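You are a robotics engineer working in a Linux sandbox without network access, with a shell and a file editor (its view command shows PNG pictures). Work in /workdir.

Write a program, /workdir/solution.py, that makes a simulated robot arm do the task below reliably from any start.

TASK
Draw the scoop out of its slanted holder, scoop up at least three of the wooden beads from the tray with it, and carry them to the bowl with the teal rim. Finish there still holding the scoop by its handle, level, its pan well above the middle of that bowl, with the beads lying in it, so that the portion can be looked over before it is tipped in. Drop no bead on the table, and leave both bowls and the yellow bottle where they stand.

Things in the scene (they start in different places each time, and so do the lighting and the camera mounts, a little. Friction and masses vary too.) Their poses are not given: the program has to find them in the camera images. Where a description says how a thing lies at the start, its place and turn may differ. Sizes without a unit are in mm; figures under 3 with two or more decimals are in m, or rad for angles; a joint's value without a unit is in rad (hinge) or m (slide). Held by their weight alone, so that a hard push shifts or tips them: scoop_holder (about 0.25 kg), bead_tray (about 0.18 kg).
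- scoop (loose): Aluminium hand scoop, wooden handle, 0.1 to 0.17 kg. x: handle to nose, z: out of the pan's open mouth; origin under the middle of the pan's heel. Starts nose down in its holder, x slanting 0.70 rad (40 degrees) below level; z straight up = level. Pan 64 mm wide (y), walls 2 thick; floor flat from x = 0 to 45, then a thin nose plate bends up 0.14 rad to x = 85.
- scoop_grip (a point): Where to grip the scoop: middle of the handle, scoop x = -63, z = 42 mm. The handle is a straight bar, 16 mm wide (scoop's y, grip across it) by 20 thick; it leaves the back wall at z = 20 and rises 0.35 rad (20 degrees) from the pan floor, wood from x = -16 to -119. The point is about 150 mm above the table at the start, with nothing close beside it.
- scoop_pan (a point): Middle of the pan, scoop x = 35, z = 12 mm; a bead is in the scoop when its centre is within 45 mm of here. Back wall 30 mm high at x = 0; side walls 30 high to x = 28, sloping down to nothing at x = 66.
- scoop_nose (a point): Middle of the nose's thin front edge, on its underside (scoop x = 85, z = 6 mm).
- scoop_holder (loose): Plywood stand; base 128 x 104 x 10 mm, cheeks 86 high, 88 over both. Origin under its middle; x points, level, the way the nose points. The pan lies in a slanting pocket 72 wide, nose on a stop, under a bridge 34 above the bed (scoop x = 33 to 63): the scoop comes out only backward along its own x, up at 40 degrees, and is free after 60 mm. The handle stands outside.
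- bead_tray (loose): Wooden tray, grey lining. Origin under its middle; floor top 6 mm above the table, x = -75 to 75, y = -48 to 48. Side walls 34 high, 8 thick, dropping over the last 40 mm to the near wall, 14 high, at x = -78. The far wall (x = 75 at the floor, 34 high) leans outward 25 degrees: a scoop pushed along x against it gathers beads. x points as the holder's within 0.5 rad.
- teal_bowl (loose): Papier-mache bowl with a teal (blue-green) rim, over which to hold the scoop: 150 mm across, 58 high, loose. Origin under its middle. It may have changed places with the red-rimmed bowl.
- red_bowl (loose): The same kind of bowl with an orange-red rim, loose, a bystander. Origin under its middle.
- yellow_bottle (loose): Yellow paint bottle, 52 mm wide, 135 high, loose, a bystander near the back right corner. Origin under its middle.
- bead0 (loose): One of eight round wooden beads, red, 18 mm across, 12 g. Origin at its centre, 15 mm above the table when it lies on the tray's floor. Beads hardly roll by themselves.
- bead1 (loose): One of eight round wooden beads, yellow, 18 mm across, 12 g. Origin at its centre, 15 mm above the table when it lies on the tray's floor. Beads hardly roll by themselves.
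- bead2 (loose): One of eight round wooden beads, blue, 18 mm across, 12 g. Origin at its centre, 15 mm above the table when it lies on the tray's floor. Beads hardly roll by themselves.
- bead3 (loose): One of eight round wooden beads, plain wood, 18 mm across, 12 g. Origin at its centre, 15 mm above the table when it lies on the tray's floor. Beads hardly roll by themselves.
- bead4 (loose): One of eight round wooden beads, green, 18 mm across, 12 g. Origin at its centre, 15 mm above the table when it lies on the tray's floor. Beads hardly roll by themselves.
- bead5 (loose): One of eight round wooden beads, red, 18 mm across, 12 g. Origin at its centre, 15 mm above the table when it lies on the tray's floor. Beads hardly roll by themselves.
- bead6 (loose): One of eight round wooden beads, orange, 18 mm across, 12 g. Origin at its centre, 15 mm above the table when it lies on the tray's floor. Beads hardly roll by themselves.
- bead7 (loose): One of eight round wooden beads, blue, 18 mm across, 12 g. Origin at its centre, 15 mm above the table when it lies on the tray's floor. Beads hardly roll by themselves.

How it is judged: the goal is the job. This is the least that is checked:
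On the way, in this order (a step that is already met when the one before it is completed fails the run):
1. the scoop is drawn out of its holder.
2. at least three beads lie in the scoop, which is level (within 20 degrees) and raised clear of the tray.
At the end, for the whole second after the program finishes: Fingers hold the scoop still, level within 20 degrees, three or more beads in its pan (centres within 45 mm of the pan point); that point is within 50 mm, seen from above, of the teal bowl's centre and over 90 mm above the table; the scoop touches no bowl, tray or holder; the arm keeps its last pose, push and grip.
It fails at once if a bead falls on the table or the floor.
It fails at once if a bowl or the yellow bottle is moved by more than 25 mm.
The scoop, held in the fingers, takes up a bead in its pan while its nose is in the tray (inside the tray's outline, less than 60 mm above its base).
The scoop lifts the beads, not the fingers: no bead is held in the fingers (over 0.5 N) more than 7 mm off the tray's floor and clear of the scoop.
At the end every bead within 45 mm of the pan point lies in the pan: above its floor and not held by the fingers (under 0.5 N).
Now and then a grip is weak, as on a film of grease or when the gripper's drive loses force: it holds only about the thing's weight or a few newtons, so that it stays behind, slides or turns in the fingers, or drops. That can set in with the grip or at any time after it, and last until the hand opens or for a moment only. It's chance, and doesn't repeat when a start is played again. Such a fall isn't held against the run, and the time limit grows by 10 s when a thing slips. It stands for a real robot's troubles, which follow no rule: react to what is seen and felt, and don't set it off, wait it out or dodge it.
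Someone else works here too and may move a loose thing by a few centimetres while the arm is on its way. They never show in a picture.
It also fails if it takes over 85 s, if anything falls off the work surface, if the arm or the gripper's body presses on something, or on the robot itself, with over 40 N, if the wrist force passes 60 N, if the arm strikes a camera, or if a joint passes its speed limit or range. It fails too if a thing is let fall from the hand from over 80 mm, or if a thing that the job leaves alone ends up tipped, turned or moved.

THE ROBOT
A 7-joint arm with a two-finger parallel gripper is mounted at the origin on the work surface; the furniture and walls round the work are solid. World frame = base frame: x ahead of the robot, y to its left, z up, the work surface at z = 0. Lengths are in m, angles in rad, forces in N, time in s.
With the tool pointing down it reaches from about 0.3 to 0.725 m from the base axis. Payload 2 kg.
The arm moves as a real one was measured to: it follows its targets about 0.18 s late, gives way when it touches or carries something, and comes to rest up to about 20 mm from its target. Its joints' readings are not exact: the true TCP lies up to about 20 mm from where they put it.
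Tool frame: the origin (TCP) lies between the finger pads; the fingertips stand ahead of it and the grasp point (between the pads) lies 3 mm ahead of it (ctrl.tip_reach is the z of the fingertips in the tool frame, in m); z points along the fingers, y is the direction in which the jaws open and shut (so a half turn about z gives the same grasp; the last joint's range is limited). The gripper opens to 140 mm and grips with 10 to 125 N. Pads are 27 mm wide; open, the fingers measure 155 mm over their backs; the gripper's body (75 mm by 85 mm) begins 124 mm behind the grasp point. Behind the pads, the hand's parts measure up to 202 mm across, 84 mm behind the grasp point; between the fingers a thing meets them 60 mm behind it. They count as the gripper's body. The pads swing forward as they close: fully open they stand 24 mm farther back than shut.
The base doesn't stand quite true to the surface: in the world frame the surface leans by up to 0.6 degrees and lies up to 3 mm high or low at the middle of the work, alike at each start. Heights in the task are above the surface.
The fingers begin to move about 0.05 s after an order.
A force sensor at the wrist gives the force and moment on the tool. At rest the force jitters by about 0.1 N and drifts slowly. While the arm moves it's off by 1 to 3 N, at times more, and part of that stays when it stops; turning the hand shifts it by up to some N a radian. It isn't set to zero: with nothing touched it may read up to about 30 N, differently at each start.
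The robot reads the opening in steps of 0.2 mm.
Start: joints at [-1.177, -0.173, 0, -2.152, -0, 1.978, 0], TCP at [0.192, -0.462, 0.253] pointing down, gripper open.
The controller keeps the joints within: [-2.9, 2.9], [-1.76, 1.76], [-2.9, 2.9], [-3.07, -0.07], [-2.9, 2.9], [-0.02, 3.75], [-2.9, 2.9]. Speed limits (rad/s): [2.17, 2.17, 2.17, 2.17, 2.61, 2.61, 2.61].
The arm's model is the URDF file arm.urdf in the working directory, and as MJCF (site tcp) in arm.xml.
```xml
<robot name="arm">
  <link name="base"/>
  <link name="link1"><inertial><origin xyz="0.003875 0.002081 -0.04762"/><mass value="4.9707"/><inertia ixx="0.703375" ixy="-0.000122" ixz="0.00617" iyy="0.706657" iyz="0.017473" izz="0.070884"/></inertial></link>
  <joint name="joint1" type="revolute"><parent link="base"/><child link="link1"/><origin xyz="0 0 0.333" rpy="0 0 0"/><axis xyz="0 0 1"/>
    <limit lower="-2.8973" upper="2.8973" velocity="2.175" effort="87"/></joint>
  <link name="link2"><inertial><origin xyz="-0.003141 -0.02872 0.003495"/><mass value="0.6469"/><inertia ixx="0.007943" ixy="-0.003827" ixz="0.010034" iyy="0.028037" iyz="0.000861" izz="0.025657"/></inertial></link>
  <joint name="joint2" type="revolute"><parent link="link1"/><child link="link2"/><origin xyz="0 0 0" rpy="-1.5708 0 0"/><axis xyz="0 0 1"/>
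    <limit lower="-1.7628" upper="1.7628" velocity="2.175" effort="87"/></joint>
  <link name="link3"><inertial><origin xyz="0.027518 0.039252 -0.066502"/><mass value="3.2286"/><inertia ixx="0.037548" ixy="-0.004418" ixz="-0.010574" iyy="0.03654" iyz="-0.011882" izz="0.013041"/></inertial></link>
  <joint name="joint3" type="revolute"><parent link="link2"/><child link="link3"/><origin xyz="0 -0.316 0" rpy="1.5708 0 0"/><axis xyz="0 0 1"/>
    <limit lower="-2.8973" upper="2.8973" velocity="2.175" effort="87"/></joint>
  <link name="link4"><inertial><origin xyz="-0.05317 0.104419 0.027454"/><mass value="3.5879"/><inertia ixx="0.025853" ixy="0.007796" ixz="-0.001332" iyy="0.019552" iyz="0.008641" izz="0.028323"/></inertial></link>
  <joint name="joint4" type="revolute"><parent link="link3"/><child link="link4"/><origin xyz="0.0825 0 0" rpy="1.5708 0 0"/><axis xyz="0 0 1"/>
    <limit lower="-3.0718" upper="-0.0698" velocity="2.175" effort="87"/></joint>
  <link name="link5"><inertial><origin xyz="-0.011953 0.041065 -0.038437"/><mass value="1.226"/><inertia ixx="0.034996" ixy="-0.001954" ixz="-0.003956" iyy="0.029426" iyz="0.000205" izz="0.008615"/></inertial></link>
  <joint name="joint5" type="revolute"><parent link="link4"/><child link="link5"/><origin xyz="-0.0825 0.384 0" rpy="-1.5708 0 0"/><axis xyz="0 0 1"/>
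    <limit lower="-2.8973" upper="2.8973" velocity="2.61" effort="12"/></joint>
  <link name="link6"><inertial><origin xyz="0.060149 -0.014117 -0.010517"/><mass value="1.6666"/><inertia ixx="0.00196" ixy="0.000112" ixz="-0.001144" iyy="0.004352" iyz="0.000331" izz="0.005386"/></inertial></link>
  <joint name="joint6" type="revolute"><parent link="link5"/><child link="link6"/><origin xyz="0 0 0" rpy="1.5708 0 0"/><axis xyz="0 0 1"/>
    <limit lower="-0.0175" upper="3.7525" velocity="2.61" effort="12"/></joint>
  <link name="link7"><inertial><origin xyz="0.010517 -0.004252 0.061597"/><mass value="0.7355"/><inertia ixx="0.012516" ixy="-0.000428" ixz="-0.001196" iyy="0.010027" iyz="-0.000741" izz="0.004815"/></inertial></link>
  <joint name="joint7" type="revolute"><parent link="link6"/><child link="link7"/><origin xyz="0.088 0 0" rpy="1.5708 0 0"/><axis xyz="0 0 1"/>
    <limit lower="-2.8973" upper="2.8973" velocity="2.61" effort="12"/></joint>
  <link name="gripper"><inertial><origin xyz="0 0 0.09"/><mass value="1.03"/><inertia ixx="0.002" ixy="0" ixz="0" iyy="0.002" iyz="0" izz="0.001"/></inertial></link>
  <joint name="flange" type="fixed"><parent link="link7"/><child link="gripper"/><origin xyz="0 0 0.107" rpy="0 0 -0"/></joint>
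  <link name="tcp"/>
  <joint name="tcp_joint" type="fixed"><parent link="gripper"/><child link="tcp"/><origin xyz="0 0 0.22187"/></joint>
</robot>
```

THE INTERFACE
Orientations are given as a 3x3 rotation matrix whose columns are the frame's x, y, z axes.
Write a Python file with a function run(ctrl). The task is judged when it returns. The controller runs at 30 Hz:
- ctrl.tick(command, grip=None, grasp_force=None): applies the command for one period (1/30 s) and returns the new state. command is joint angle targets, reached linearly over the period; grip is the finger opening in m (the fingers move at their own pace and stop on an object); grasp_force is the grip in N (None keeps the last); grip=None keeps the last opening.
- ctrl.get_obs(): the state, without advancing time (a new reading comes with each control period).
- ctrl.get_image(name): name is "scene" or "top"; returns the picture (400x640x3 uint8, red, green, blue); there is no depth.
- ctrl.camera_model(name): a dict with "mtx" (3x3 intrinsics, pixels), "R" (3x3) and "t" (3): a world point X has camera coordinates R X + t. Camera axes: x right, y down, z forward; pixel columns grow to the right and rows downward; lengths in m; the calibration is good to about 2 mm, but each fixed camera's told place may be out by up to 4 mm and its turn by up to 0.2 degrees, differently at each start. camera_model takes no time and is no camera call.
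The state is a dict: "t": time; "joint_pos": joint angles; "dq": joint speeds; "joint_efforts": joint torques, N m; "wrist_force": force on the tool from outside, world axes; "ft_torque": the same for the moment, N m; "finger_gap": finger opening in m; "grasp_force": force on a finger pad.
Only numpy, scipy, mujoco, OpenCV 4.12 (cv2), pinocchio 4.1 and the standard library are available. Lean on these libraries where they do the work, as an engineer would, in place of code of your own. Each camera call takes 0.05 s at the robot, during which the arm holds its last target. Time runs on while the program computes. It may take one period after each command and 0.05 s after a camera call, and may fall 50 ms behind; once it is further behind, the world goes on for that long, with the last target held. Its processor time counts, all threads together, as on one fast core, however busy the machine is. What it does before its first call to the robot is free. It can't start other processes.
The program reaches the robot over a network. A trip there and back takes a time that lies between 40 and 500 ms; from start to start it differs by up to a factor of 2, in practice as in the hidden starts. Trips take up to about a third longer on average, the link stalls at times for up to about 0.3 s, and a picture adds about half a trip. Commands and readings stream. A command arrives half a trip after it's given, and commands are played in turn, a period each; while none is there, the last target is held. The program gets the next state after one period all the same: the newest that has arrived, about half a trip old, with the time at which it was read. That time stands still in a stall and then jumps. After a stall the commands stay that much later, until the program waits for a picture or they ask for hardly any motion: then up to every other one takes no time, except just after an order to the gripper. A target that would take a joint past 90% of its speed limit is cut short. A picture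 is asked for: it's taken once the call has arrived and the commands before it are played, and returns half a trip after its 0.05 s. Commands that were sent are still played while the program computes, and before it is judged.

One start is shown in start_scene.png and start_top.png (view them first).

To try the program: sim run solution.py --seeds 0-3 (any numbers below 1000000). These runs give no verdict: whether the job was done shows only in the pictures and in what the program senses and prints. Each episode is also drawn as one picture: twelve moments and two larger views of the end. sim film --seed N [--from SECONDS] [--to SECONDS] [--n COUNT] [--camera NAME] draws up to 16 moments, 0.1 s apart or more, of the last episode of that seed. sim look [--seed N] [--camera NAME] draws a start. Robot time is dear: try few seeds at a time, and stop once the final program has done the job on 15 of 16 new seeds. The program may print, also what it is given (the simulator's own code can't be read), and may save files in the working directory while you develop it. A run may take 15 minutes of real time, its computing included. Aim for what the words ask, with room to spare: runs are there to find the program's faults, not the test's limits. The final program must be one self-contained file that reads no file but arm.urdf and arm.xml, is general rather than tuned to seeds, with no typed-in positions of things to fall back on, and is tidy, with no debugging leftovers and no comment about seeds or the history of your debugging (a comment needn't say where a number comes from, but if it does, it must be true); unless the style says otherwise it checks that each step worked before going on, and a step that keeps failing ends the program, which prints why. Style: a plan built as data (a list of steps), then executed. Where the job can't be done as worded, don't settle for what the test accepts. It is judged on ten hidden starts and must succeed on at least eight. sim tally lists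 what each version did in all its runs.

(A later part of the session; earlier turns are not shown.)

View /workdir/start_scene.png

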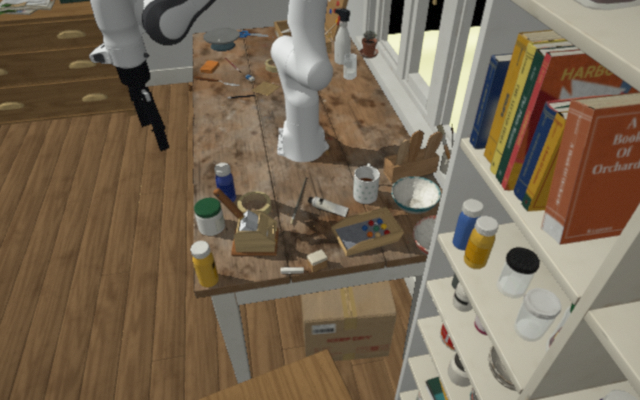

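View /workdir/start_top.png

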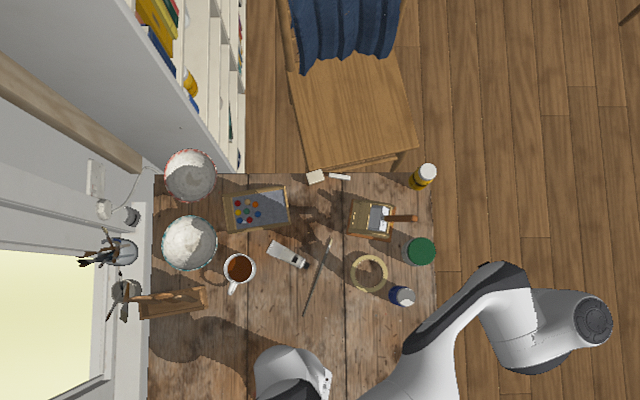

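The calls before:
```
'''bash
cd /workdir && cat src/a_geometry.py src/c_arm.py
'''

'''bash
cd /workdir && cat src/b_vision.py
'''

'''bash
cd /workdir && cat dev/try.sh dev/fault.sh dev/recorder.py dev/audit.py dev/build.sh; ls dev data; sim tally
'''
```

```text
"""Draw the scoop from its holder, scoop beads from the tray and hold them over the teal bowl.

Shape models of the things and of the fingers are fitted to both cameras' pictures. One
estimate holds their poses together with the errors of the joint readings and of the cameras,
so that the hand is placed relative to what is seen. PLAN, at the end, lists the steps.
"""
import copy
from collections import Counter, deque, namedtuple

import cv2
import mujoco
import numpy as np
from scipy.interpolate import PchipInterpolator
from scipy.spatial import ConvexHull
from scipy.spatial.transform import Rotation

cv2.setNumThreads(1)

MM = 1e-3
PERIOD = 1 / 30


class Failed(Exception):
    """A step did not work; `resume` names the step to go on from, if not the planned one."""

    def __init__(self, why, resume=None):
        super().__init__(why)
        self.resume = resume


# ---------------------------------------------------------------- poses (4 x 4 matrices)

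def pose(position=(0, 0, 0), rotvec=(0, 0, 0)):
    T = np.eye(4)
    T[:3, :3] = cv2.Rodrigues(np.array(rotvec, float))[0]
    T[:3, 3] = position
    return T


def aimed(position, yaw=0.0, pitch=0.0):
    """A frame whose x axis has the heading `yaw` and points `pitch` below level."""
    return pose(position, (0, 0, yaw)) @ pose(rotvec=(0, pitch, 0))


def inverse(T):
    return np.linalg.inv(T)


def apply(T, points):
    return np.asarray(points) @ T[:3, :3].T + T[:3, 3]


def difference(A, B):
    """The shift and the turn, in world axes, that lead from A to B."""
    return np.r_[B[:3, 3] - A[:3, 3], Rotation.from_matrix(B[:3, :3] @ A[:3, :3].T).as_rotvec()]


def shifted(T, shift=(0, 0, 0), turn=(0, 0, 0)):
    """T moved by `shift` and turned about its own origin, both in world axes."""
    return pose(T[:3, 3] + shift, turn) @ pose(-T[:3, 3]) @ T


def yaw_of(T):
    return np.arctan2(-T[0, 1], T[1, 1])


def pitch_of(T):
    return np.arctan2(-T[2, 0], T[2, 2])


# ---------------------------------------------------------------- shapes (convex parts, in mm)

# Materials. At a boundary between two, the earlier one is what is looked for in the picture.
BLACK, ORANGE, GREY, WOOD, TEAL, NOT_TEAL, ARM = range(7)

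GRIP = pose((-63 * MM, 0, 42 * MM))
PAN = pose((35 * MM, 0, 12 * MM))
NOSE = pose((85 * MM, 0, 6 * MM))
HANDLE_WIDTH = 16 * MM
HOLDER_SLANT = 0.70
SEATED = aimed((-36.5 * MM, 0, 75 * MM), pitch=HOLDER_SLANT)
TRAY_FLOOR = 6 * MM
TRAY_END = 75 * MM
WALL_HEIGHT = 28 * MM
WALL_LEAN = np.radians(25)
BEAD_RADIUS = 9 * MM


def prism(profile, y0, y1, frame=np.eye(4)):
    return apply(frame, MM * np.array([(x, y, z) for x, z in profile for y in (y0, y1)]))


def box(x0, x1, y0, y1, z0, z1, frame=np.eye(4)):
    return prism([(x0, z0), (x1, z0), (x1, z1), (x0, z1)], y0, y1, frame)


def both_sides(material, points):
    return [(material, points), (material, points * (1, -1, 1))]


HANDLE_ROOT = aimed((0, 0, 19 * MM), pitch=0.35)
HANDLE = np.vstack([box(-122, -16, -8, 8, -5, 5, HANDLE_ROOT), box(-122, -16, -3, 3, -10, 10, HANDLE_ROOT),
                    box(-126, -16, -3, 3, -5, 5, HANDLE_ROOT)])
FINGER = [(BLACK, np.vstack([box(-12, 12, 0, 6, -8, 22), box(-12, 12, 0, 8, -8, 0)])),
          (BLACK, box(-12, 12, 0, 12, -30, -8))]
LINKAGE = np.vstack([box(-13, 13, 0, 14, -31, -30), box(-19, 19, 0, 38, -55, -48),
                     box(-20, 20, -20, 60, -135, -95)])
SHAPES = {
    "scoop": [
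        (GREY, box(0, 45, -32, 32, 0, 2)),
        (GREY, np.vstack([prism([(45, 0), (77, 4.5), (77, 5.8), (45, 2)], -32, 32),
                          box(84, 85, -24, 24, 5.6, 6.8)])),
        (GREY, box(-1, 1, -32, 32, 0, 30)),
        *both_sides(GREY, prism([(0, 0), (45, 0), (66, 3), (66, 5), (28, 30), (0, 30)], 30, 32)),
        (GREY, box(-16, 0, -5, 5, -6, 6, HANDLE_ROOT)),
        (ORANGE, HANDLE)],
    "holder": [
        (ORANGE, box(-64, 62, -52, 52, 0, 10)),
        *both_sides(WOOD, prism([(-52, 10), (58, 10), (58, 46), (11, 86), (-52, 86)], 36, 44)),
        (WOOD, box(-14, 94, -36, 36, -8, -3, SEATED)),
        (WOOD, box(33, 63, -36, 36, 34, 42, SEATED)),
        (WOOD, box(86, 94, -36, 36, 0, 36, SEATED))],
    "tray": [
        (GREY, box(-75, 72, -48, 48, 0, 6)),
        *both_sides(WOOD, prism([(-81, 6), (82, 6), (95, 34), (-35, 34), (-81, 14)], 48, 56)),
        (WOOD, box(-81, -75, -48, 48, 6, 14)),
        (WOOD, prism([(72, 6), (82, 6), (95, 34), (88, 34)], -48, 48))],
    "left": [*FINGER, (ARM, LINKAGE)],
    "right": [*FINGER, (ARM, LINKAGE)],
}
FINGERS = ("left", "right")

# The arm's outline as capsules (body, from, to, radius; in m), to tell what it hides.
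ARM_CAPSULES = [
    ("link3", (0, 0, -.25), (0, 0, -.07), .065), ("link3", (0, 0, -.07), (.0825, .04, 0), .06),
    ("link4", (0, 0, -.06), (0, 0, .06), .06), ("link4", (0, 0, .03), (-.0825, .1, 0), .06),
    ("link5", (0, 0, -.28), (0, 0, -.21), .06), ("link5", (0, .04, -.2), (0, .085, -.08), .045),
    ("link5", (0, .085, -.08), (0, .075, 0), .054), ("link6", (0, 0, -.08), (0, 0, .01), .054),
    ("link6", (0, 0, 0), (.088, 0, 0), .054), ("link7", (0, 0, -.05), (0, 0, .09), .054),
    ("gripper", (0, 0, 0), (0, 0, .07), .045)]


def edge_points(parts, spacing=5 * MM):
    """Points along the parts' edges: position, direction, the two faces' normals, material."""
    rows = []
    for material, points in parts:
        hull = ConvexHull(points)
        normals = hull.equations[:, :3]
        for face, neighbours in enumerate(hull.neighbors):
            for corner, other in enumerate(neighbours):
                if material == ARM or other < face or normals[face] @ normals[other] > 0.999:
                    continue
                a, b = points[np.delete(hull.simplices[face], corner)]
                length = np.linalg.norm(b - a)
                count = round(length / spacing)
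                rows += [(a + (b - a) * (k + 0.5) / count, (b - a) / length,
                          normals[face], normals[other], material) for k in range(count)]
    return [np.array(column) for column in zip(*rows)]


EDGES = {name: edge_points(parts) for name, parts in SHAPES.items()}


class Model:
    """The arm and the shapes in MuJoCo, for kinematics and for casting rays."""

    def __init__(self):
        spec = mujoco.MjSpec.from_file("arm.xml")
        materials = {}
        for k, (link, a, b, radius) in enumerate(ARM_CAPSULES):
            spec.body(link).add_geom(name=f"arm{k}", type=mujoco.mjtGeom.mjGEOM_CAPSULE,
                                     fromto=a + b, size=(radius, 0, 0))
            materials[f"arm{k}"] = ARM
        for name, parts in SHAPES.items():
            body = spec.worldbody.add_body(name=name, mocap=True)
            for k, (material, points) in enumerate(parts):
                part = f"{name}{k}"
                spec.add_mesh(name=part, uservert=points.ravel())
                body.add_geom(name=part, type=mujoco.mjtGeom.mjGEOM_MESH, meshname=part)
                materials[part] = material
        self.m = spec.compile()
        self.m.opt.gravity[:] = 0
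        self.m.opt.disableflags |= mujoco.mjtDisableBit.mjDSBL_CONSTRAINT.value
        self.d = mujoco.MjData(self.m)
        # The last entry stands for a ray that meets nothing: the table and the floor are wood.
        self.material = np.array([materials[self.m.geom(k).name] for k in range(self.m.ngeom)] + [WOOD])

    def tool(self, q):
        self.d.qpos[:] = q
        mujoco.mj_kinematics(self.m, self.d)
        T = np.eye(4)
        T[:3, :3] = self.d.site_xmat[0].reshape(3, 3)
        T[:3, 3] = self.d.site_xpos[0]
        return T

    def jacobian(self, point=None):
        """Of a point of the hand (the flange by default), at the joints last given to tool()."""
        hand = self.m.site_bodyid[0]
        J = np.zeros((6, 7))
        mujoco.mj_comPos(self.m, self.d)
        mujoco.mj_jac(self.m, self.d, J[:3], J[3:], self.d.xpos[hand] if point is None else point, hand)
        return J

    def inertial_torque(self, speed, acceleration):
        self.d.qvel[:], self.d.qacc[:] = speed, acceleration
        mujoco.mj_inverse(self.m, self.d)
        return self.d.qfrc_inverse

    def arrange(self, q, poses):
        """Places the arm and the shapes; shapes without a pose go out of the way."""
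        for name in SHAPES:
            T = poses.get(name, pose((0, 0, -10)))
            k = self.m.body(name).mocapid[0]
            self.d.mocap_pos[k] = T[:3, 3]
            mujoco.mju_mat2Quat(self.d.mocap_quat[k], T[:3, :3].ravel())
        self.tool(q)

    def cast(self, origin, directions):
        """The material that each ray meets first."""
        geoms = np.empty((len(directions), 1), np.int32)
        for direction, geom in zip(directions / np.linalg.norm(directions, axis=1, keepdims=True), geoms):
            mujoco.mj_ray(self.m, self.d, origin, direction, None, True, -1, geom)
        return self.material[geoms[:, 0]]


# ---------------------------------------------------------------- the arm

# The arm's servo and joint friction, identified from logged motion.
JOINT_STIFFNESS = np.diag([40, 30, 50, 25, 35, 25, 10])
JOINT_DAMPING = np.diag([4, 6, 5, 5, 3, 2, 1])
FLANGE_STIFFNESS = np.diag([400] * 3 + [15] * 3)
FLANGE_DAMPING = np.diag([37] * 3 + [2] * 3)
FRICTION = np.array([0.65, 0.8, 0.85, 0.65, 0.88, 0.78, 0.33])
TORQUE_BIAS = np.array([-0.2, -1.15, -0.1, 1.15, 0.24, 0.0, -0.1])

JOINT_RANGE = np.array([[-2.9, 2.9], [-1.76, 1.76], [-2.9, 2.9], [-3.07, -0.07],
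                        [-2.9, 2.9], [-0.02, 3.75], [-2.9, 2.9]]) + (0.1, -0.1)
FREE_JOINTS = [0, 1, 3, 4, 5, 6]  # the third joint stays put, which keeps the elbow up
JOINT_SPEED = 1.3
FORCE_LIMIT = 12.0
GRIP_FORCE = 90
SCOOP_WEIGHT = 1.3


def extent(step):
    """The length of a shift and turn; a turn counts as the way of a point 0.2 m off."""
    return np.linalg.norm(step * (1, 1, 1, 0.2, 0.2, 0.2))


class Arm:
    """Streams smooth paths with the servo's known errors fed forward, and watches the senses."""

    def __init__(self, ctrl, world):
        self.ctrl, self.world, self.model = ctrl, world, world.model
        self.obs = ctrl.get_obs()
        self.q = self.obs["joint_pos"].copy()  # the readings that are wanted
        self.speed = np.zeros(7)
        self.drag = np.zeros(7)  # which way each joint last moved, from -1 to 1
        self.trim = np.zeros(3)  # what must be added to a target for the hand to rest on it
        self.push = np.zeros(3)  # the force that the scoop's nose is to exert
        self.delay = 0.4  # from a command to its effect in the readings; timed on the pictures
        self.watch_grip = False
        self.forces = deque([self.obs["wrist_force"]], maxlen=8)
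        self.tare()

    def tare(self):
        self.zero = np.mean(self.forces, axis=0)

    def force(self):
        return np.mean(self.forces, axis=0) - self.zero

    def hand(self):
        """Where the hand is."""
        return self.world.hand(self.obs["joint_pos"])

    def target(self):
        """Where the hand was last sent."""
        return shifted(self.world.hand(self.q), -self.trim)

    def fingers_empty(self):
        return self.obs["finger_gap"] < HANDLE_WIDTH / 2

    def grip_firm(self):
        return not self.fingers_empty() and self.obs["grasp_force"] > GRIP_FORCE / 2

    def tick(self, q=None, grip=None, grasp_force=None):
        q = self.q if q is None else q
        speed = (q - self.q) / PERIOD
        acceleration = np.clip((speed - self.speed) / PERIOD, -3, 3)
        self.drag += (np.sign(speed) - self.drag) * np.minimum(np.abs(q - self.q) / 0.0007, 0.5)
        self.q, self.speed = q, speed
        tool = self.model.tool(q)
        J = self.model.jacobian()
        torque = FRICTION * self.drag + TORQUE_BIAS
        if self.world.scoop_parent == "hand":
            scoop = tool @ self.world.scoop_in_parent()
            torque += SCOOP_WEIGHT * self.model.jacobian(scoop[:3, 3])[2]
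            torque += self.push @ self.model.jacobian((scoop @ NOSE)[:3, 3])[:3]
        torque += 0.8 * (JOINT_DAMPING + J.T @ FLANGE_DAMPING @ J) @ speed
        torque += 0.8 * self.model.inertial_torque(speed, acceleration)
        lead = np.linalg.solve(JOINT_STIFFNESS + J.T @ FLANGE_STIFFNESS @ J, torque)
        self.obs = self.ctrl.tick(q + lead, grip=grip, grasp_force=grasp_force)
        self.forces.append(self.obs["wrist_force"])

    def wait(self, seconds):
        for _ in range(round(seconds / PERIOD)):
            self.tick()

    def rest(self):
        """Waits until the readings show the end of the motion."""
        self.wait(self.delay)
        for _ in range(20):
            if np.abs(self.obs["dq"]).max() < 0.015:
                break
            self.tick()

    def look(self, *cameras):
        self.wait(0.2)
        views = []
        for name in cameras:
            before = self.ctrl.get_obs()["t"]
            image = self.ctrl.get_image(name)
            self.obs = self.ctrl.get_obs()
            self.delay += 0.3 * (np.clip(self.obs["t"] - before, 0.2, 0.8) - self.delay)
            views.append(View(name, image, self.ctrl.camera_model(name), self.obs))
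        return views

    def joints_for(self, goal, q):
        q = q.copy()
        for _ in range(8):
            T = self.world.hand(q)
            error = difference(T, shifted(goal, self.trim))
            if extent(error) < 0.02 * MM:
                break
            J = self.model.jacobian(T[:3, 3])[:, FREE_JOINTS]
            q[FREE_JOINTS] += np.linalg.lstsq(J, error, rcond=1e-3)[0]
        if extent(error) > MM or (q < JOINT_RANGE[:, 0]).any() or (q > JOINT_RANGE[:, 1]).any():
            raise Failed("the path leaves the arm's reach")
        return q

    def follow(self, waypoints, speed, frame=np.eye(4), during=None):
        """Leads a frame of the hand through poses at a mean speed; `during` is told the progress."""
        knots = [self.target() @ frame, *waypoints]
        along, joints = [0.0], [self.q]
        for A, B in zip(knots, knots[1:]):
            step = difference(A, B)
            count = int(extent(step) / 0.015) + 1
            for s in np.arange(1, count + 1) / count:
                along.append(along[-1] + extent(step) / count + 1e-6)
                joints.append(self.joints_for(shifted(A, s * step[:3], s * step[3:]) @ inverse(frame), joints[-1]))
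        path = PchipInterpolator(along, joints)
        steepest = np.abs(np.diff(joints, axis=0) / np.diff(along)[:, None]).max()
        seconds = 0.3 + along[-1] * max(1 / speed, np.pi / 2 * steepest / JOINT_SPEED)
        for progress in np.linspace(0, 1, round(seconds / PERIOD) + 1)[1:]:
            if during:
                during(progress)
            self.tick(path(along[-1] * (1 - np.cos(np.pi * progress)) / 2))
            if np.linalg.norm(self.force()) > FORCE_LIMIT:
                self.give_way()
                raise Failed("the hand ran into something")
            if self.watch_grip and not self.grip_firm():
                self.brake()
                raise Failed("the grip gave way")

    def move(self, goal, speed, frame=np.eye(4)):
        self.follow([goal], speed, frame)

    def brake(self):
        self.push = np.zeros(3)
        for _ in range(5):
            self.tick(self.q + 0.65 * self.speed * PERIOD)

    def give_way(self):
        """Takes the target back to where the arm is, so that it stops pushing."""
        self.push = np.zeros(3)
        for q in np.linspace(self.q, self.obs["joint_pos"], 12)[1:]:
            self.tick(q)
        self.rest()

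    def settle(self, goal, frame=np.eye(4)):
        """Trims a frame of the resting, free hand onto a pose."""
        for _ in range(2):
            if np.linalg.norm(difference(self.hand() @ frame, goal)[:3]) < 2 * MM:
                break
            shortfall = difference(self.hand() @ frame, self.target() @ frame)[:3]
            self.trim = np.clip(self.trim + 0.8 * shortfall, -6 * MM, 6 * MM)
            self.move(goal, 0.05, frame)
            self.rest()
```

```text


# ---------------------------------------------------------------- pictures

def ramp(value, zero, one):
    return np.clip((value - zero) / (one - zero), 0, 1)


class View:
    """A picture as maps that shadows hardly change, with the robot's state when it was taken."""

    def __init__(self, name, image, camera, obs):
        self.name = name
        self.K = camera["mtx"]
        self.told = np.eye(4)
        self.told[:3, :3], self.told[:3, 3] = camera["R"], camera["t"]
        self.q, self.gap = obs["joint_pos"], obs["finger_gap"]
        haze = np.float32(np.percentile(image[::2, ::2].min(2), 0.1))
        r, g, b = cv2.split(np.maximum(image - haze, 0))
        bright = np.maximum(np.maximum(r, g), b)
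        r, g, b = np.log(r + 8), np.log(g + 8), np.log(b + 8)
        warm, green = r - b, g - (r + b) / 2
        lit = ramp(bright, 20, 34) * ramp(np.abs(green - 0.03), 0.2, 0.13)
        teal = ramp(bright, 25, 45) * ramp(green - warm, 0.02, 0.2) * ramp(green, 0.0, 0.05)
        # `match`: how much a pixel looks like a material. `level`: rises into that material.
        self.match = {
            BLACK: ramp(bright, 50, 28),
            ORANGE: lit * ramp(warm, 0.55, 0.75) * ramp(warm, 1.6, 1.35),
            GREY: lit * ramp(warm, 0.2, 0.02) * ramp(warm, -0.4, -0.25),
            WOOD: lit * ramp(warm, 0.15, 0.3) * ramp(warm, 0.85, 0.65),
            TEAL: teal,
            NOT_TEAL: 1 - teal}
        self.level = {BLACK: np.minimum(bright, 130) / -40,
                      ORANGE: np.clip(warm, -0.2, 1.2) / 0.2,
                      GREY: np.clip(warm, -0.2, 0.9) / -0.28}
        # Hue as a unit vector, fading to nothing on grey.
        colour = np.hypot(warm, 2 * green) + 1e-6
        self.hue = np.dstack([warm, 2 * green]) * (ramp(colour, 0.2, 0.4) / colour)[..., None]


def lookup(image, pixels):
    return cv2.remap(image, pixels.astype(np.float32), None, cv2.INTER_LINEAR,
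                     borderMode=cv2.BORDER_REPLICATE)


def project(P, points):
    h = np.asarray(points) @ P[:, :3].T + P[:, 3]
    return h[..., :2] / h[..., 2:]


def rays(P, pixels):
    """The camera's place and the directions in which it sees the pixels."""
    back = np.linalg.inv(P[:, :3])
    return -back @ P[:, 3], np.c_[pixels, np.ones(len(pixels))] @ back.T


class Outline(namedtuple("Outline", "view body points pixels normals materials")):
    """A shape's visible colour boundaries in a view; the normals point out of the materials."""

    def response(self, offsets):
        """How strongly the picture shows each boundary at pixel offsets (points x offsets x 2)."""
        at = self.pixels[:, None] + offsets
        result = np.zeros(at.shape[:2], np.float32)
        for material in set(self.materials):
            k = self.materials == material
            p, n, level = at[k], self.normals[k, None], self.view.level[material]
            step = lookup(level, p - 0.8 * n) - lookup(level, p + 0.8 * n)
            result[k] = np.maximum(step, 0) * lookup(self.view.match[material], p - 1.3 * n)
        return result

    def read(self, maps, step):
        """Each point's value, `step` pixels outward, in its material's map."""
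        result = np.zeros(len(self.points))
        for material in set(self.materials):
            k = self.materials == material
            result[k] = lookup(maps[material], (self.pixels + step * self.normals)[k, None])[:, 0]
        return result

    def on_material(self):
        return self.read(self.view.match, -1.5)

    def blends_in(self):
        """Where the material is there but what lies behind looks much the same."""
        return self.on_material() * ramp(self.read(self.view.level, -1.5) - self.read(self.view.level, 2.5), 0.9, 0.5)

    def best_shift(self, reach):
        """The shift of the whole outline that fits the picture best, and its score."""
        span = np.arange(-reach, reach + 1)
        shifts = np.stack(np.meshgrid(span, span), -1).reshape(-1, 2)
        score = np.minimum(self.response(shifts[None]), 1).sum(0)
        best = np.argmax(score * (1 - 0.1 * (shifts ** 2).sum(1) / max(reach, 1) ** 2))
        return shifts[best], score[best]

    def evidence(self, reach):
        """The score at the best shift, less a penalty for points that lie on the wrong material."""
        shift, score = self.best_shift(reach)
        return score - 0.7 * (1 - self._replace(pixels=self.pixels + shift).on_material()).sum()

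    def find(self, shift):
        """Where the boundaries lie near their shifted places, and how clearly they show."""
        steps = np.arange(-2.5, 2.6, 0.25)
        response = self.response(shift + steps[:, None] * self.normals[:, None])
        best = np.argmax(response * np.exp(-steps ** 2 / 16), axis=1)
        peak = response * (np.abs(steps - steps[best, None]) <= 1)
        peak = np.maximum(peak - 0.6 * peak.max(1, keepdims=True), 0) + 1e-9
        along = peak @ steps / peak.sum(1)
        strength = response[np.arange(len(best)), best]
        return self.pixels + shift + along[:, None] * self.normals, ramp(strength, 0.25, 0.7)


# ---------------------------------------------------------------- the estimate

# Blocks of the estimate, with their standard deviations before anything is seen (m, rad).
PRIOR = {
    "joints": [0.012] * 7,
    "hand": [1 * MM] * 3,
    "top": [2.5 * MM] * 3 + [0.002] * 3,
    "scene": [2.5 * MM] * 3 + [0.002] * 3,
    "table": [2 * MM, 0.006, 0.006],
    "holder": [20 * MM, 20 * MM, 0.2],
    "tray": [20 * MM, 20 * MM, 0.2],
    "scoop": [1 * MM, 2 * MM, 1 * MM, 0.01, 0.01, 0.02],
}
ENDS = np.cumsum([len(sigma) for sigma in PRIOR.values()])
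BLOCK = {name: slice(end - len(sigma), end) for (name, sigma), end in zip(PRIOR.items(), ENDS)}
WORK_MIDDLE = np.array([0.45, 0.0, 0.0])
WORK_AREA = ((0.15, -0.5), (0.75, 0.5))
PLANE_WARP = cv2.INTER_LINEAR | cv2.WARP_INVERSE_MAP
EDGE_SIGMA = 1.5  # pixels; far over the scatter, since neighbouring points err alike


class World:
    """A Gaussian estimate of where things are and of how the robot and the cameras err."""

    def __init__(self, model):
        self.model = model
        self.x = np.zeros(ENDS[-1])
        self.cov = np.diag(np.concatenate(list(PRIOR.values())) ** 2)
        self.scoop_parent, self.scoop_base = "holder", SEATED

    def reset(self, block, value=None, sigma=None):
        """Forgets what was known about a block."""
        k = BLOCK[block]
        if value is not None:
            self.x[k] = value
        self.cov[k], self.cov[:, k] = 0, 0
        self.cov[k, k] = np.diag(np.square(PRIOR[block] if sigma is None else sigma))

    def loosen(self, block, sigma):
        k = BLOCK[block]
        self.cov[k, k] += np.diag(np.square(sigma))

    def attach_scoop(self, parent, base, sigma):
        self.scoop_parent, self.scoop_base = parent, base
        self.reset("scoop", 0, sigma)

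    def table(self):
        height, *lean = self.x[BLOCK["table"]]
        return pose(WORK_MIDDLE + (0, 0, height), (*lean, 0)) @ pose(-WORK_MIDDLE)

    def standing(self, name):
        x, y, yaw = self.x[BLOCK[name]]
        return self.table() @ pose((x, y, 0), (0, 0, yaw))

    def joints(self, q):
        return q + self.x[BLOCK["joints"]]

    def hand(self, q):
        T = self.model.tool(self.joints(q))
        T[:3, 3] += self.x[BLOCK["hand"]]
        return T

    def scoop_in_parent(self):
        play = self.x[BLOCK["scoop"]]
        return self.scoop_base @ GRIP @ pose(play[:3], play[3:]) @ inverse(GRIP)

    def poses(self, q, gap=HANDLE_WIDTH):
        hand = self.hand(q)
        # The pads ride on links 100 mm long, and so draw back as they open.
        swing = 0.1 - np.sqrt(0.1 ** 2 - (gap / 2 - 4 * MM) ** 2)
        poses = {"hand": hand, "table": self.table(),
                 "holder": self.standing("holder"), "tray": self.standing("tray"),
                 "left": hand @ pose((0, gap / 2, -swing)),
                 "right": hand @ pose((0, -gap / 2, -swing), (0, 0, np.pi))}
        poses["scoop"] = poses[self.scoop_parent] @ self.scoop_in_parent()
        return poses

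    def camera(self, view):
        error = self.x[BLOCK[view.name]]
        return view.K @ (pose(error[:3], error[3:]) @ view.told)[:3]

    def outlines(self, view, bodies):
        poses, P = self.poses(view.q, view.gap), self.camera(view)
        self.model.arrange(self.joints(view.q), poses)
        eye = rays(P, np.zeros((1, 2)))[0]
        found = []
        for body in bodies:
            T = poses[body]
            points, along, face_a, face_b, own = EDGES[body]
            sight = points - apply(inverse(T), eye)
            k = (sight * face_a).sum(1) * (sight * face_b).sum(1) < 0
            points, along, outward, own = points[k], along[k], (face_a + face_b)[k], own[k]
            pixels = project(P, apply(T, points))
            tangents = project(P, apply(T, points + MM * along)) - pixels
            normals = tangents[:, ::-1] * (1, -1) / np.linalg.norm(tangents, axis=1, keepdims=True)
            outward = project(P, apply(T, points + MM * outward)) - pixels
            normals *= np.sign((normals * outward).sum(1, keepdims=True))
            beside = np.vstack([pixels + step * normals for step in (-1.0, -0.15, 0.15, 1.5)])
            deep, inner, outer, far = self.model.cast(*rays(P, beside)).reshape(4, -1)
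            telling = np.minimum(inner, outer)
            k = (deep == own) & (inner == own) & (outer == far) & (outer != own) & (outer != ARM) & (telling < WOOD)
            normals[telling != inner] *= -1
            if k.sum() >= 4:
                found.append(Outline(view, body, points[k], pixels[k], normals[k], telling[k]))
        return found

    def solve(self, residuals, weights, prior):
        """One robust step toward zero residuals (in units of sigma); returns the new covariance."""
        x = self.x.copy()
        r = residuals()
        J = np.zeros((len(r), len(x)))
        for k in range(len(x)):
            self.x[k] += 1e-5
            J[:, k] = (residuals() - r) / 1e-5
            self.x[k] = x[k]
        information = np.linalg.inv(self.cov)
        w = weights
        for _ in range(5):
            H = information + J.T @ (w[:, None] * J)
            step = np.linalg.solve(H, information @ (prior - x) - J.T @ (w * r))
            w = weights / (1 + (2 * (r + J @ step)) ** 2)
        self.x = x + step
        return np.linalg.inv(H)

    def measure(self, residuals):
        """Takes in a measurement other than a picture."""
        self.cov = self.solve(residuals, np.ones(len(residuals())), self.x.copy())

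    def fit(self, views, reach, rounds=3):
        """Fits the bodies in `reach`, each first sought within its number of pixels.

        Returns for each the share of its discernible outline that the pictures confirm.
        """
        prior, cov = self.x.copy(), self.cov
        support = dict.fromkeys(reach, 0.0)
        for turn in range(rounds):
            outlines = [outline for view in views for outline in self.outlines(view, reach)]
            if not outlines:
                break
            found = []
            for outline in outlines:
                whole = outline
                if outline.body in FINGERS:
                    pair = [o[2:] for o in outlines if o.view is outline.view and o.body in FINGERS]
                    whole = Outline(*outline[:2], *map(np.concatenate, zip(*pair)))
                found.append(outline.find(whole.best_shift(0 if turn else reach[outline.body])[0]))

            def residuals():
                seen = {view: (self.camera(view), self.poses(view.q, view.gap)) for view in views}
                errors = [(project(seen[o.view][0] @ seen[o.view][1][o.body], o.points) - at) * o.normals
                          for o, (at, _) in zip(outlines, found)]
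                return np.vstack(errors).sum(1) / EDGE_SIGMA

            weights = np.concatenate([weight for _, weight in found])
            cov = self.solve(residuals, weights, prior)
            agrees = weights * (np.abs(residuals()) * EDGE_SIGMA < 1)
            owner = np.concatenate([[o.body] * len(o.points) for o in outlines])
            counts = np.maximum(agrees, 1 - 0.8 * np.concatenate([o.blends_in() for o in outlines]))
            support.update({body: agrees[owner == body].sum() / counts[owner == body].sum() for body in set(owner)})
        self.cov = cov
        return support

    def search(self, views, probes, yaws, cell=6 * MM, area=WORK_AREA):
        """The place and heading on the table at which points of known materials match best."""
        low, high = np.array(area)
        size = tuple(((high - low) / cell).astype(int))
        share = Counter(material for material, _ in probes)
        cameras = [(view, self.camera(view) @ self.table()) for view in views]
        best = (-1.0, None)
        for yaw in yaws:
            turned = pose((*low, 0), (0, 0, yaw))
            score = np.zeros(size[::-1], np.float32)
            for view, P in cameras:
                for material, point in probes:
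                    H = np.c_[P[:, :2] * cell, P @ turned @ np.r_[point, 1]]
                    score += cv2.warpPerspective(view.match[material], H, size, flags=PLANE_WARP) / share[material]
            _, top, _, at = cv2.minMaxLoc(score / (len(share) * len(views)))
            if top > best[0]:
                best = (top, (*(low + cell * np.array(at)), yaw))
        return best

    def beads(self, views, frame, low, high):
        """Centres of the beads that all the views show in the frame's xy plane, between two corners."""
        margin = 8
        corner = np.array(low) - margin * MM
        size = np.round((np.array(high) - low) / MM).astype(int) + 2 * margin
        disc = cv2.getStructuringElement(cv2.MORPH_ELLIPSE, (15, 15)).astype(np.float32)
        hues = []
        for view in views:
            P = self.camera(view) @ frame
            H = np.c_[P[:, :2] * MM, P @ (*corner, 0, 1)]
            hue = cv2.warpPerspective(view.hue, H, tuple(size), flags=PLANE_WARP)
            hues.append(cv2.filter2D(hue, -1, disc / disc.sum())[margin:-margin, margin:-margin])
        # Near 1 only where a whole disc has one hue, the same in every view.
        even = np.linalg.norm([*hues, np.mean(hues, axis=0)], axis=3).min(0)
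        centres = []
        while even.max() > 0.7:
            at = cv2.minMaxLoc(even)[3]
            centres.append(low + MM * np.array(at))
            cv2.circle(even, at, 14, 0, -1)
        return np.reshape(centres, (-1, 2))


def probes(material, points, frame=np.eye(4)):
    return [(material, point) for point in apply(frame, MM * np.array(points, float))]


def ring(radius, height, count):
    angles = np.arange(count) * 2 * np.pi / count
    return [(radius * np.cos(angle), radius * np.sin(angle), height) for angle in angles]


def handle_probes(frame):
    return probes(ORANGE, [(x, 0, 0) for x in range(-115, -20, 18)], frame @ HANDLE_ROOT)


HOLDER_PROBES = (
    handle_probes(SEATED)
    + probes(GREY, [(x, y, 15) for x in (3, 18) for y in (-20, 0, 20)], SEATED)
    + probes(WOOD, [(x, y, 40) for x in (42, 58, 85) for y in (-24, 24)], SEATED))
TRAY_PROBES = (
    probes(GREY, [(x, y, 6) for x in (-66, -40, -15, 25, 66) for y in (-39, 0, 39)])
    + probes(WOOD, [(x, y, 28) for x in (-60, 0, 60) for y in (-56, 56)]
             + [(x, y, 14) for x in (-84, 86) for y in (-35, 0, 35)]))
BOWL_PROBES = probes(TEAL, ring(73.5, 56, 48)) + probes(NOT_TEAL, ring(62, 56, 24))

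# Ways for a fallen scoop to lie open side up: flat, tipped back on its handle, or propped on something.
LYING = [pose((0, 0, 3 * MM)), aimed((0, 0, 3 * MM), pitch=-0.35),
         aimed((0, 0, 25 * MM), pitch=0.3), aimed((0, 0, 50 * MM), pitch=0.65)]


def lying_probes(frame):
    return (handle_probes(frame) + probes(GREY, [(x, y, 4) for x in (10, 45, 75) for y in (-22, 22)], frame)
            + probes(WOOD, [(-50, y, 35) for y in (-22, 22)], frame))
```

```text
cd /workdir; sh dev/build.sh; cat solution.py dev/recorder.py $2 > dev/traced.py; dev/go.sh dev/traced.py $1 r
cd /workdir; (cat dev/inject.py; echo "FAULTS=$2") > /tmp/inj.py; sh dev/try.sh $1 /tmp/inj.py


# ======== development recorder (appended to the solution for test runs only)
import pickle as _pk, time as _time, traceback as _tb, copy as _cp
_REC={'log':[],'pics':[],'fits':[],'steps':[]}
class _Proxy:
    def __init__(s,c): s.c=c; s.tip_reach=c.tip_reach
    def get_obs(s): return s.c.get_obs()
    def camera_model(s,n): return s.c.camera_model(n)
    def get_image(s,n):
        im=s.c.get_image(n); _REC['pics'].append((n,im,s.c.camera_model(n),s.c.get_obs())); return im
    def tick(s,q,grip=None,grasp_force=None):
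        j=_REC['job']; grip,grasp_force=_inject(j,grip,grasp_force)
        o=s.c.tick(q,grip=grip,grasp_force=grasp_force); w=j.world
        _REC['log'].append((j.arm.q.copy(),o,np.array(q),w.x.copy(),w.scoop_parent,w.scoop_base,j.arm.zero,j.arm.trim.copy())); return o
def _inject(j,g,f): return g,f
_ji=Job.__init__
def _init(s,*a): _REC['job']=s; _ji(s,*a)
Job.__init__=_init
_vi=View.__init__
def _vinit(s,*a): _vi(s,*a); s._k=len(_REC['pics'])-1
View.__init__=_vinit
_fit=World.fit
def _wfit(s,views,reach,*a,**k):
    x0=s.x.copy(); c0=s.cov.copy(); r=_fit(s,views,reach,*a,**k)
    _REC['fits'].append(dict(views=[v._k for v in views],reach=reach,x0=x0,cov0=c0,x=s.x.copy(),parent=s.scoop_parent,base=s.scoop_base,support=r,step=_REC['steps'][-1][0])); return r
World.fit=_wfit
_rf=Job.refind
def _refind(s,v,n,p):
    x=s.world.x[BLOCK[n]].copy(); r=_rf(s,v,n,p)
    if r: print('   [refind]',_REC['steps'][-1],n,np.round((s.world.x[BLOCK[n]]-x)*1e3))
    return r
Job.refind=_refind
_fb=Job.find_bowl
def _find_bowl(s,v):
    b=s.bowl; _fb(s,v)
    if b is not None and np.linalg.norm(b-s.bowl)>.007: print('   [bowl moved]',_REC['steps'][-1],np.round((s.bowl-b)*1e3))
Job.find_bowl=_find_bowl
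def _wrap(st):
    def act(j):
        _REC['steps'].append((st.name,j.arm.obs['t'])); return st.action(j)
    return st._replace(action=act)
PLAN[:]=[_wrap(s) for s in PLAN]
if 'RECOVERY' in globals(): RECOVERY[:]=[_wrap(s) for s in RECOVERY]
_run=run
def run(ctrl):
    try: _run(_Proxy(ctrl))
    except Exception: print(_tb.format_exc())
    finally:
        _REC.pop('job'); n=f'data/r_{_time.time():.3f}.pkl'; _pk.dump(_REC,open(n,'wb')); print(n)
import sys,time,glob; sys.path[:0]=['dev','.']
from common import *; import solution as S; from solution import *
from scipy.spatial import cKDTree
M=Model(); ims=[]
PT={n:edge_points([(0,p) for m,p in parts])[0] for n,parts in SHAPES.items()}
PT['bottle']=np.array(sum([ring(26 if z<112 else 21,z,24) for z in range(60,136,5)],[]))*MM
PT['body']=np.array(sum([ring(50,z,24) for z in range(-260,-120,10)],[]))*MM
TR={n:cKDTree(p) for n,p in PT.items()}
for s in sys.argv[1:]:
    R=pickle.load(open(f'data/r_{s}.pkl','rb')); W=World(M); W.x=R['fits'][0]['x']
    V=[View(*R['pics'][k]) for k in (0,1)]
    for k,v in enumerate(V):
        L=np.log(R['pics'][k][1]+8.); v.match[99]=ramp(L[...,1]-L[...,2],.55,.9).astype(np.float32)
    b=W.search(V[1:],probes(99,[(26*np.cos(a),26*np.sin(a),z) for a in(-1,-.3,.3,1) for z in(8,30,85,100)])+probes(GREY,[(0,0,135),(20,0,125)]),[0],3e-3,((.3,-.42),(.6,-.15)))[1]
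    best={}; names=[n for n,t in R['steps']]; T=[t for n,t in R['steps']]
    for q,o,c,x,par,base,z,trim in R['log'][::3]:
        W.x,W.scoop_parent,W.scoop_base=x,par,base; p=W.poses(o['joint_pos'],o['finger_gap']); p['bottle']=pose((*b[:2],0)); p['body']=p['hand']
        dist=lambda A,b:min(TR[b].query(apply(inverse(p[b])@p[a],PT[a][::2]),distance_upper_bound=.1)[0].min() for a in A)*1e3
        st=names[np.searchsorted(T,o['t']-.3,'right')-1]; hand=['left','right','body']
        c={'bottle':dist(hand+(['scoop'] if par=='hand' else []),'bottle'),'hand-holder':dist(hand,'holder'),'hand-tray':dist(hand,'tray')}
        if par=='hand' and st not in('draw','grip','reseat','take stock'): c['scoop-holder']=dist(['scoop'],'holder')
        for k,v in c.items():
            if v<best.get(k,(99,))[0]: best[k]=(round(v),st)
    print(s,np.round(b[:2],2),best)
    for st in('lift','present'):
        f=[f for f in R['fits'] if f['step']==st][-1:]
        if not f: continue
        f=f[0]; W.x,W.scoop_parent,W.scoop_base=f['x'],f['parent'],f['base']; k=f['views'][0]; v=View(*R['pics'][k]); sc=W.poses(v.q)['scoop']
        im=overlay(S,W,v,R['pics'][k][1],[],(sc@PAN)[:3,3],32,3); cv2.putText(im,s,(3,14),0,.5,(0,0,255),2); ims.append(im)
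cv2.imwrite('/tmp/a.png',grid(ims,10))
cd /workdir; cat src/*.py > solution.py
data:
p1_2.pkl
p1_3.pkl
p2_2.pkl
p2_3.pkl
r_0.pkl
r_1.pkl
r_11.pkl
r_12.pkl
r_13.pkl
r_14.pkl
r_15.pkl
r_16.pkl
r_17.pkl
r_19.pkl
r_2.pkl
r_20.pkl
r_22.pkl
r_3.pkl
r_4.pkl
r_5.pkl
r_6.pkl
r_7.pkl
r_8.pkl
r_9.pkl
s0.pkl
s1.pkl
s10.pkl
s11.pkl
s12.pkl
s13.pkl
s14.pkl
s15.pkl
s16.pkl
s17.pkl
s18.pkl
s19.pkl
s2.pkl
s20.pkl
s21.pkl
s22.pkl
s23.pkl
s3.pkl
s4.pkl
s5.pkl
s6.pkl
s7.pkl
s8.pkl
s9.pkl

dev:
audit.py
beadsim.py
build.sh
common.py
fault.sh
fric.py
go.sh
ident.py
inject.py
probe0.py
probe1.py
probe2.py
recorder.py
shape.py
show.py
t1.py
t2.py
t3.py
traced.py
try.sh
vis.py
zoom.py
version 1, dev/probe0.py: 2 runs, on seeds 0-1; peak wrist force 0 N, highest fall 0 mm, largest shift of a thing to be left alone 0 mm
version 2, dev/probe0.py: 22 runs, on seeds 2-23; peak wrist force 0 N, highest fall 0 mm, largest shift of a thing to be left alone 1 mm
version 3, dev/probe1.py: 2 runs, on seeds 2-3; peak wrist force 1 N, highest fall 0 mm, largest shift of a thing to be left alone 0 mm
version 4, dev/probe2.py: 2 runs, on seeds 2-3; peak wrist force 1 N, highest fall 0 mm, largest shift of a thing to be left alone 0 mm
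version 5, dev/traced.py: 1 runs, on seeds 2; peak wrist force 5 N, highest fall 25 mm, largest shift of a thing to be left alone 0 mm
version 6, dev/traced.py: 6 runs, on seeds 0-5; peak wrist force 5 N, highest fall 1 mm, largest shift of a thing to be left alone 0 mm
version 7, dev/traced.py: 4 runs, on seeds 6-9; peak wrist force 4 N, highest fall 53 mm, largest shift of a thing to be left alone 0 mm
version 8, dev/traced.py: 4 runs, on seeds 8,11,14,20; peak wrist force 24 N, highest fall 22 mm, largest shift of a thing to be left alone 0 mm
version 9, dev/traced.py: 8 runs, on seeds 1,12-13,15-17,19,22; peak wrist force 5 N, highest fall 50 mm, largest shift of a thing to be left alone 0 mm
The program as it stands hasn't run.
```

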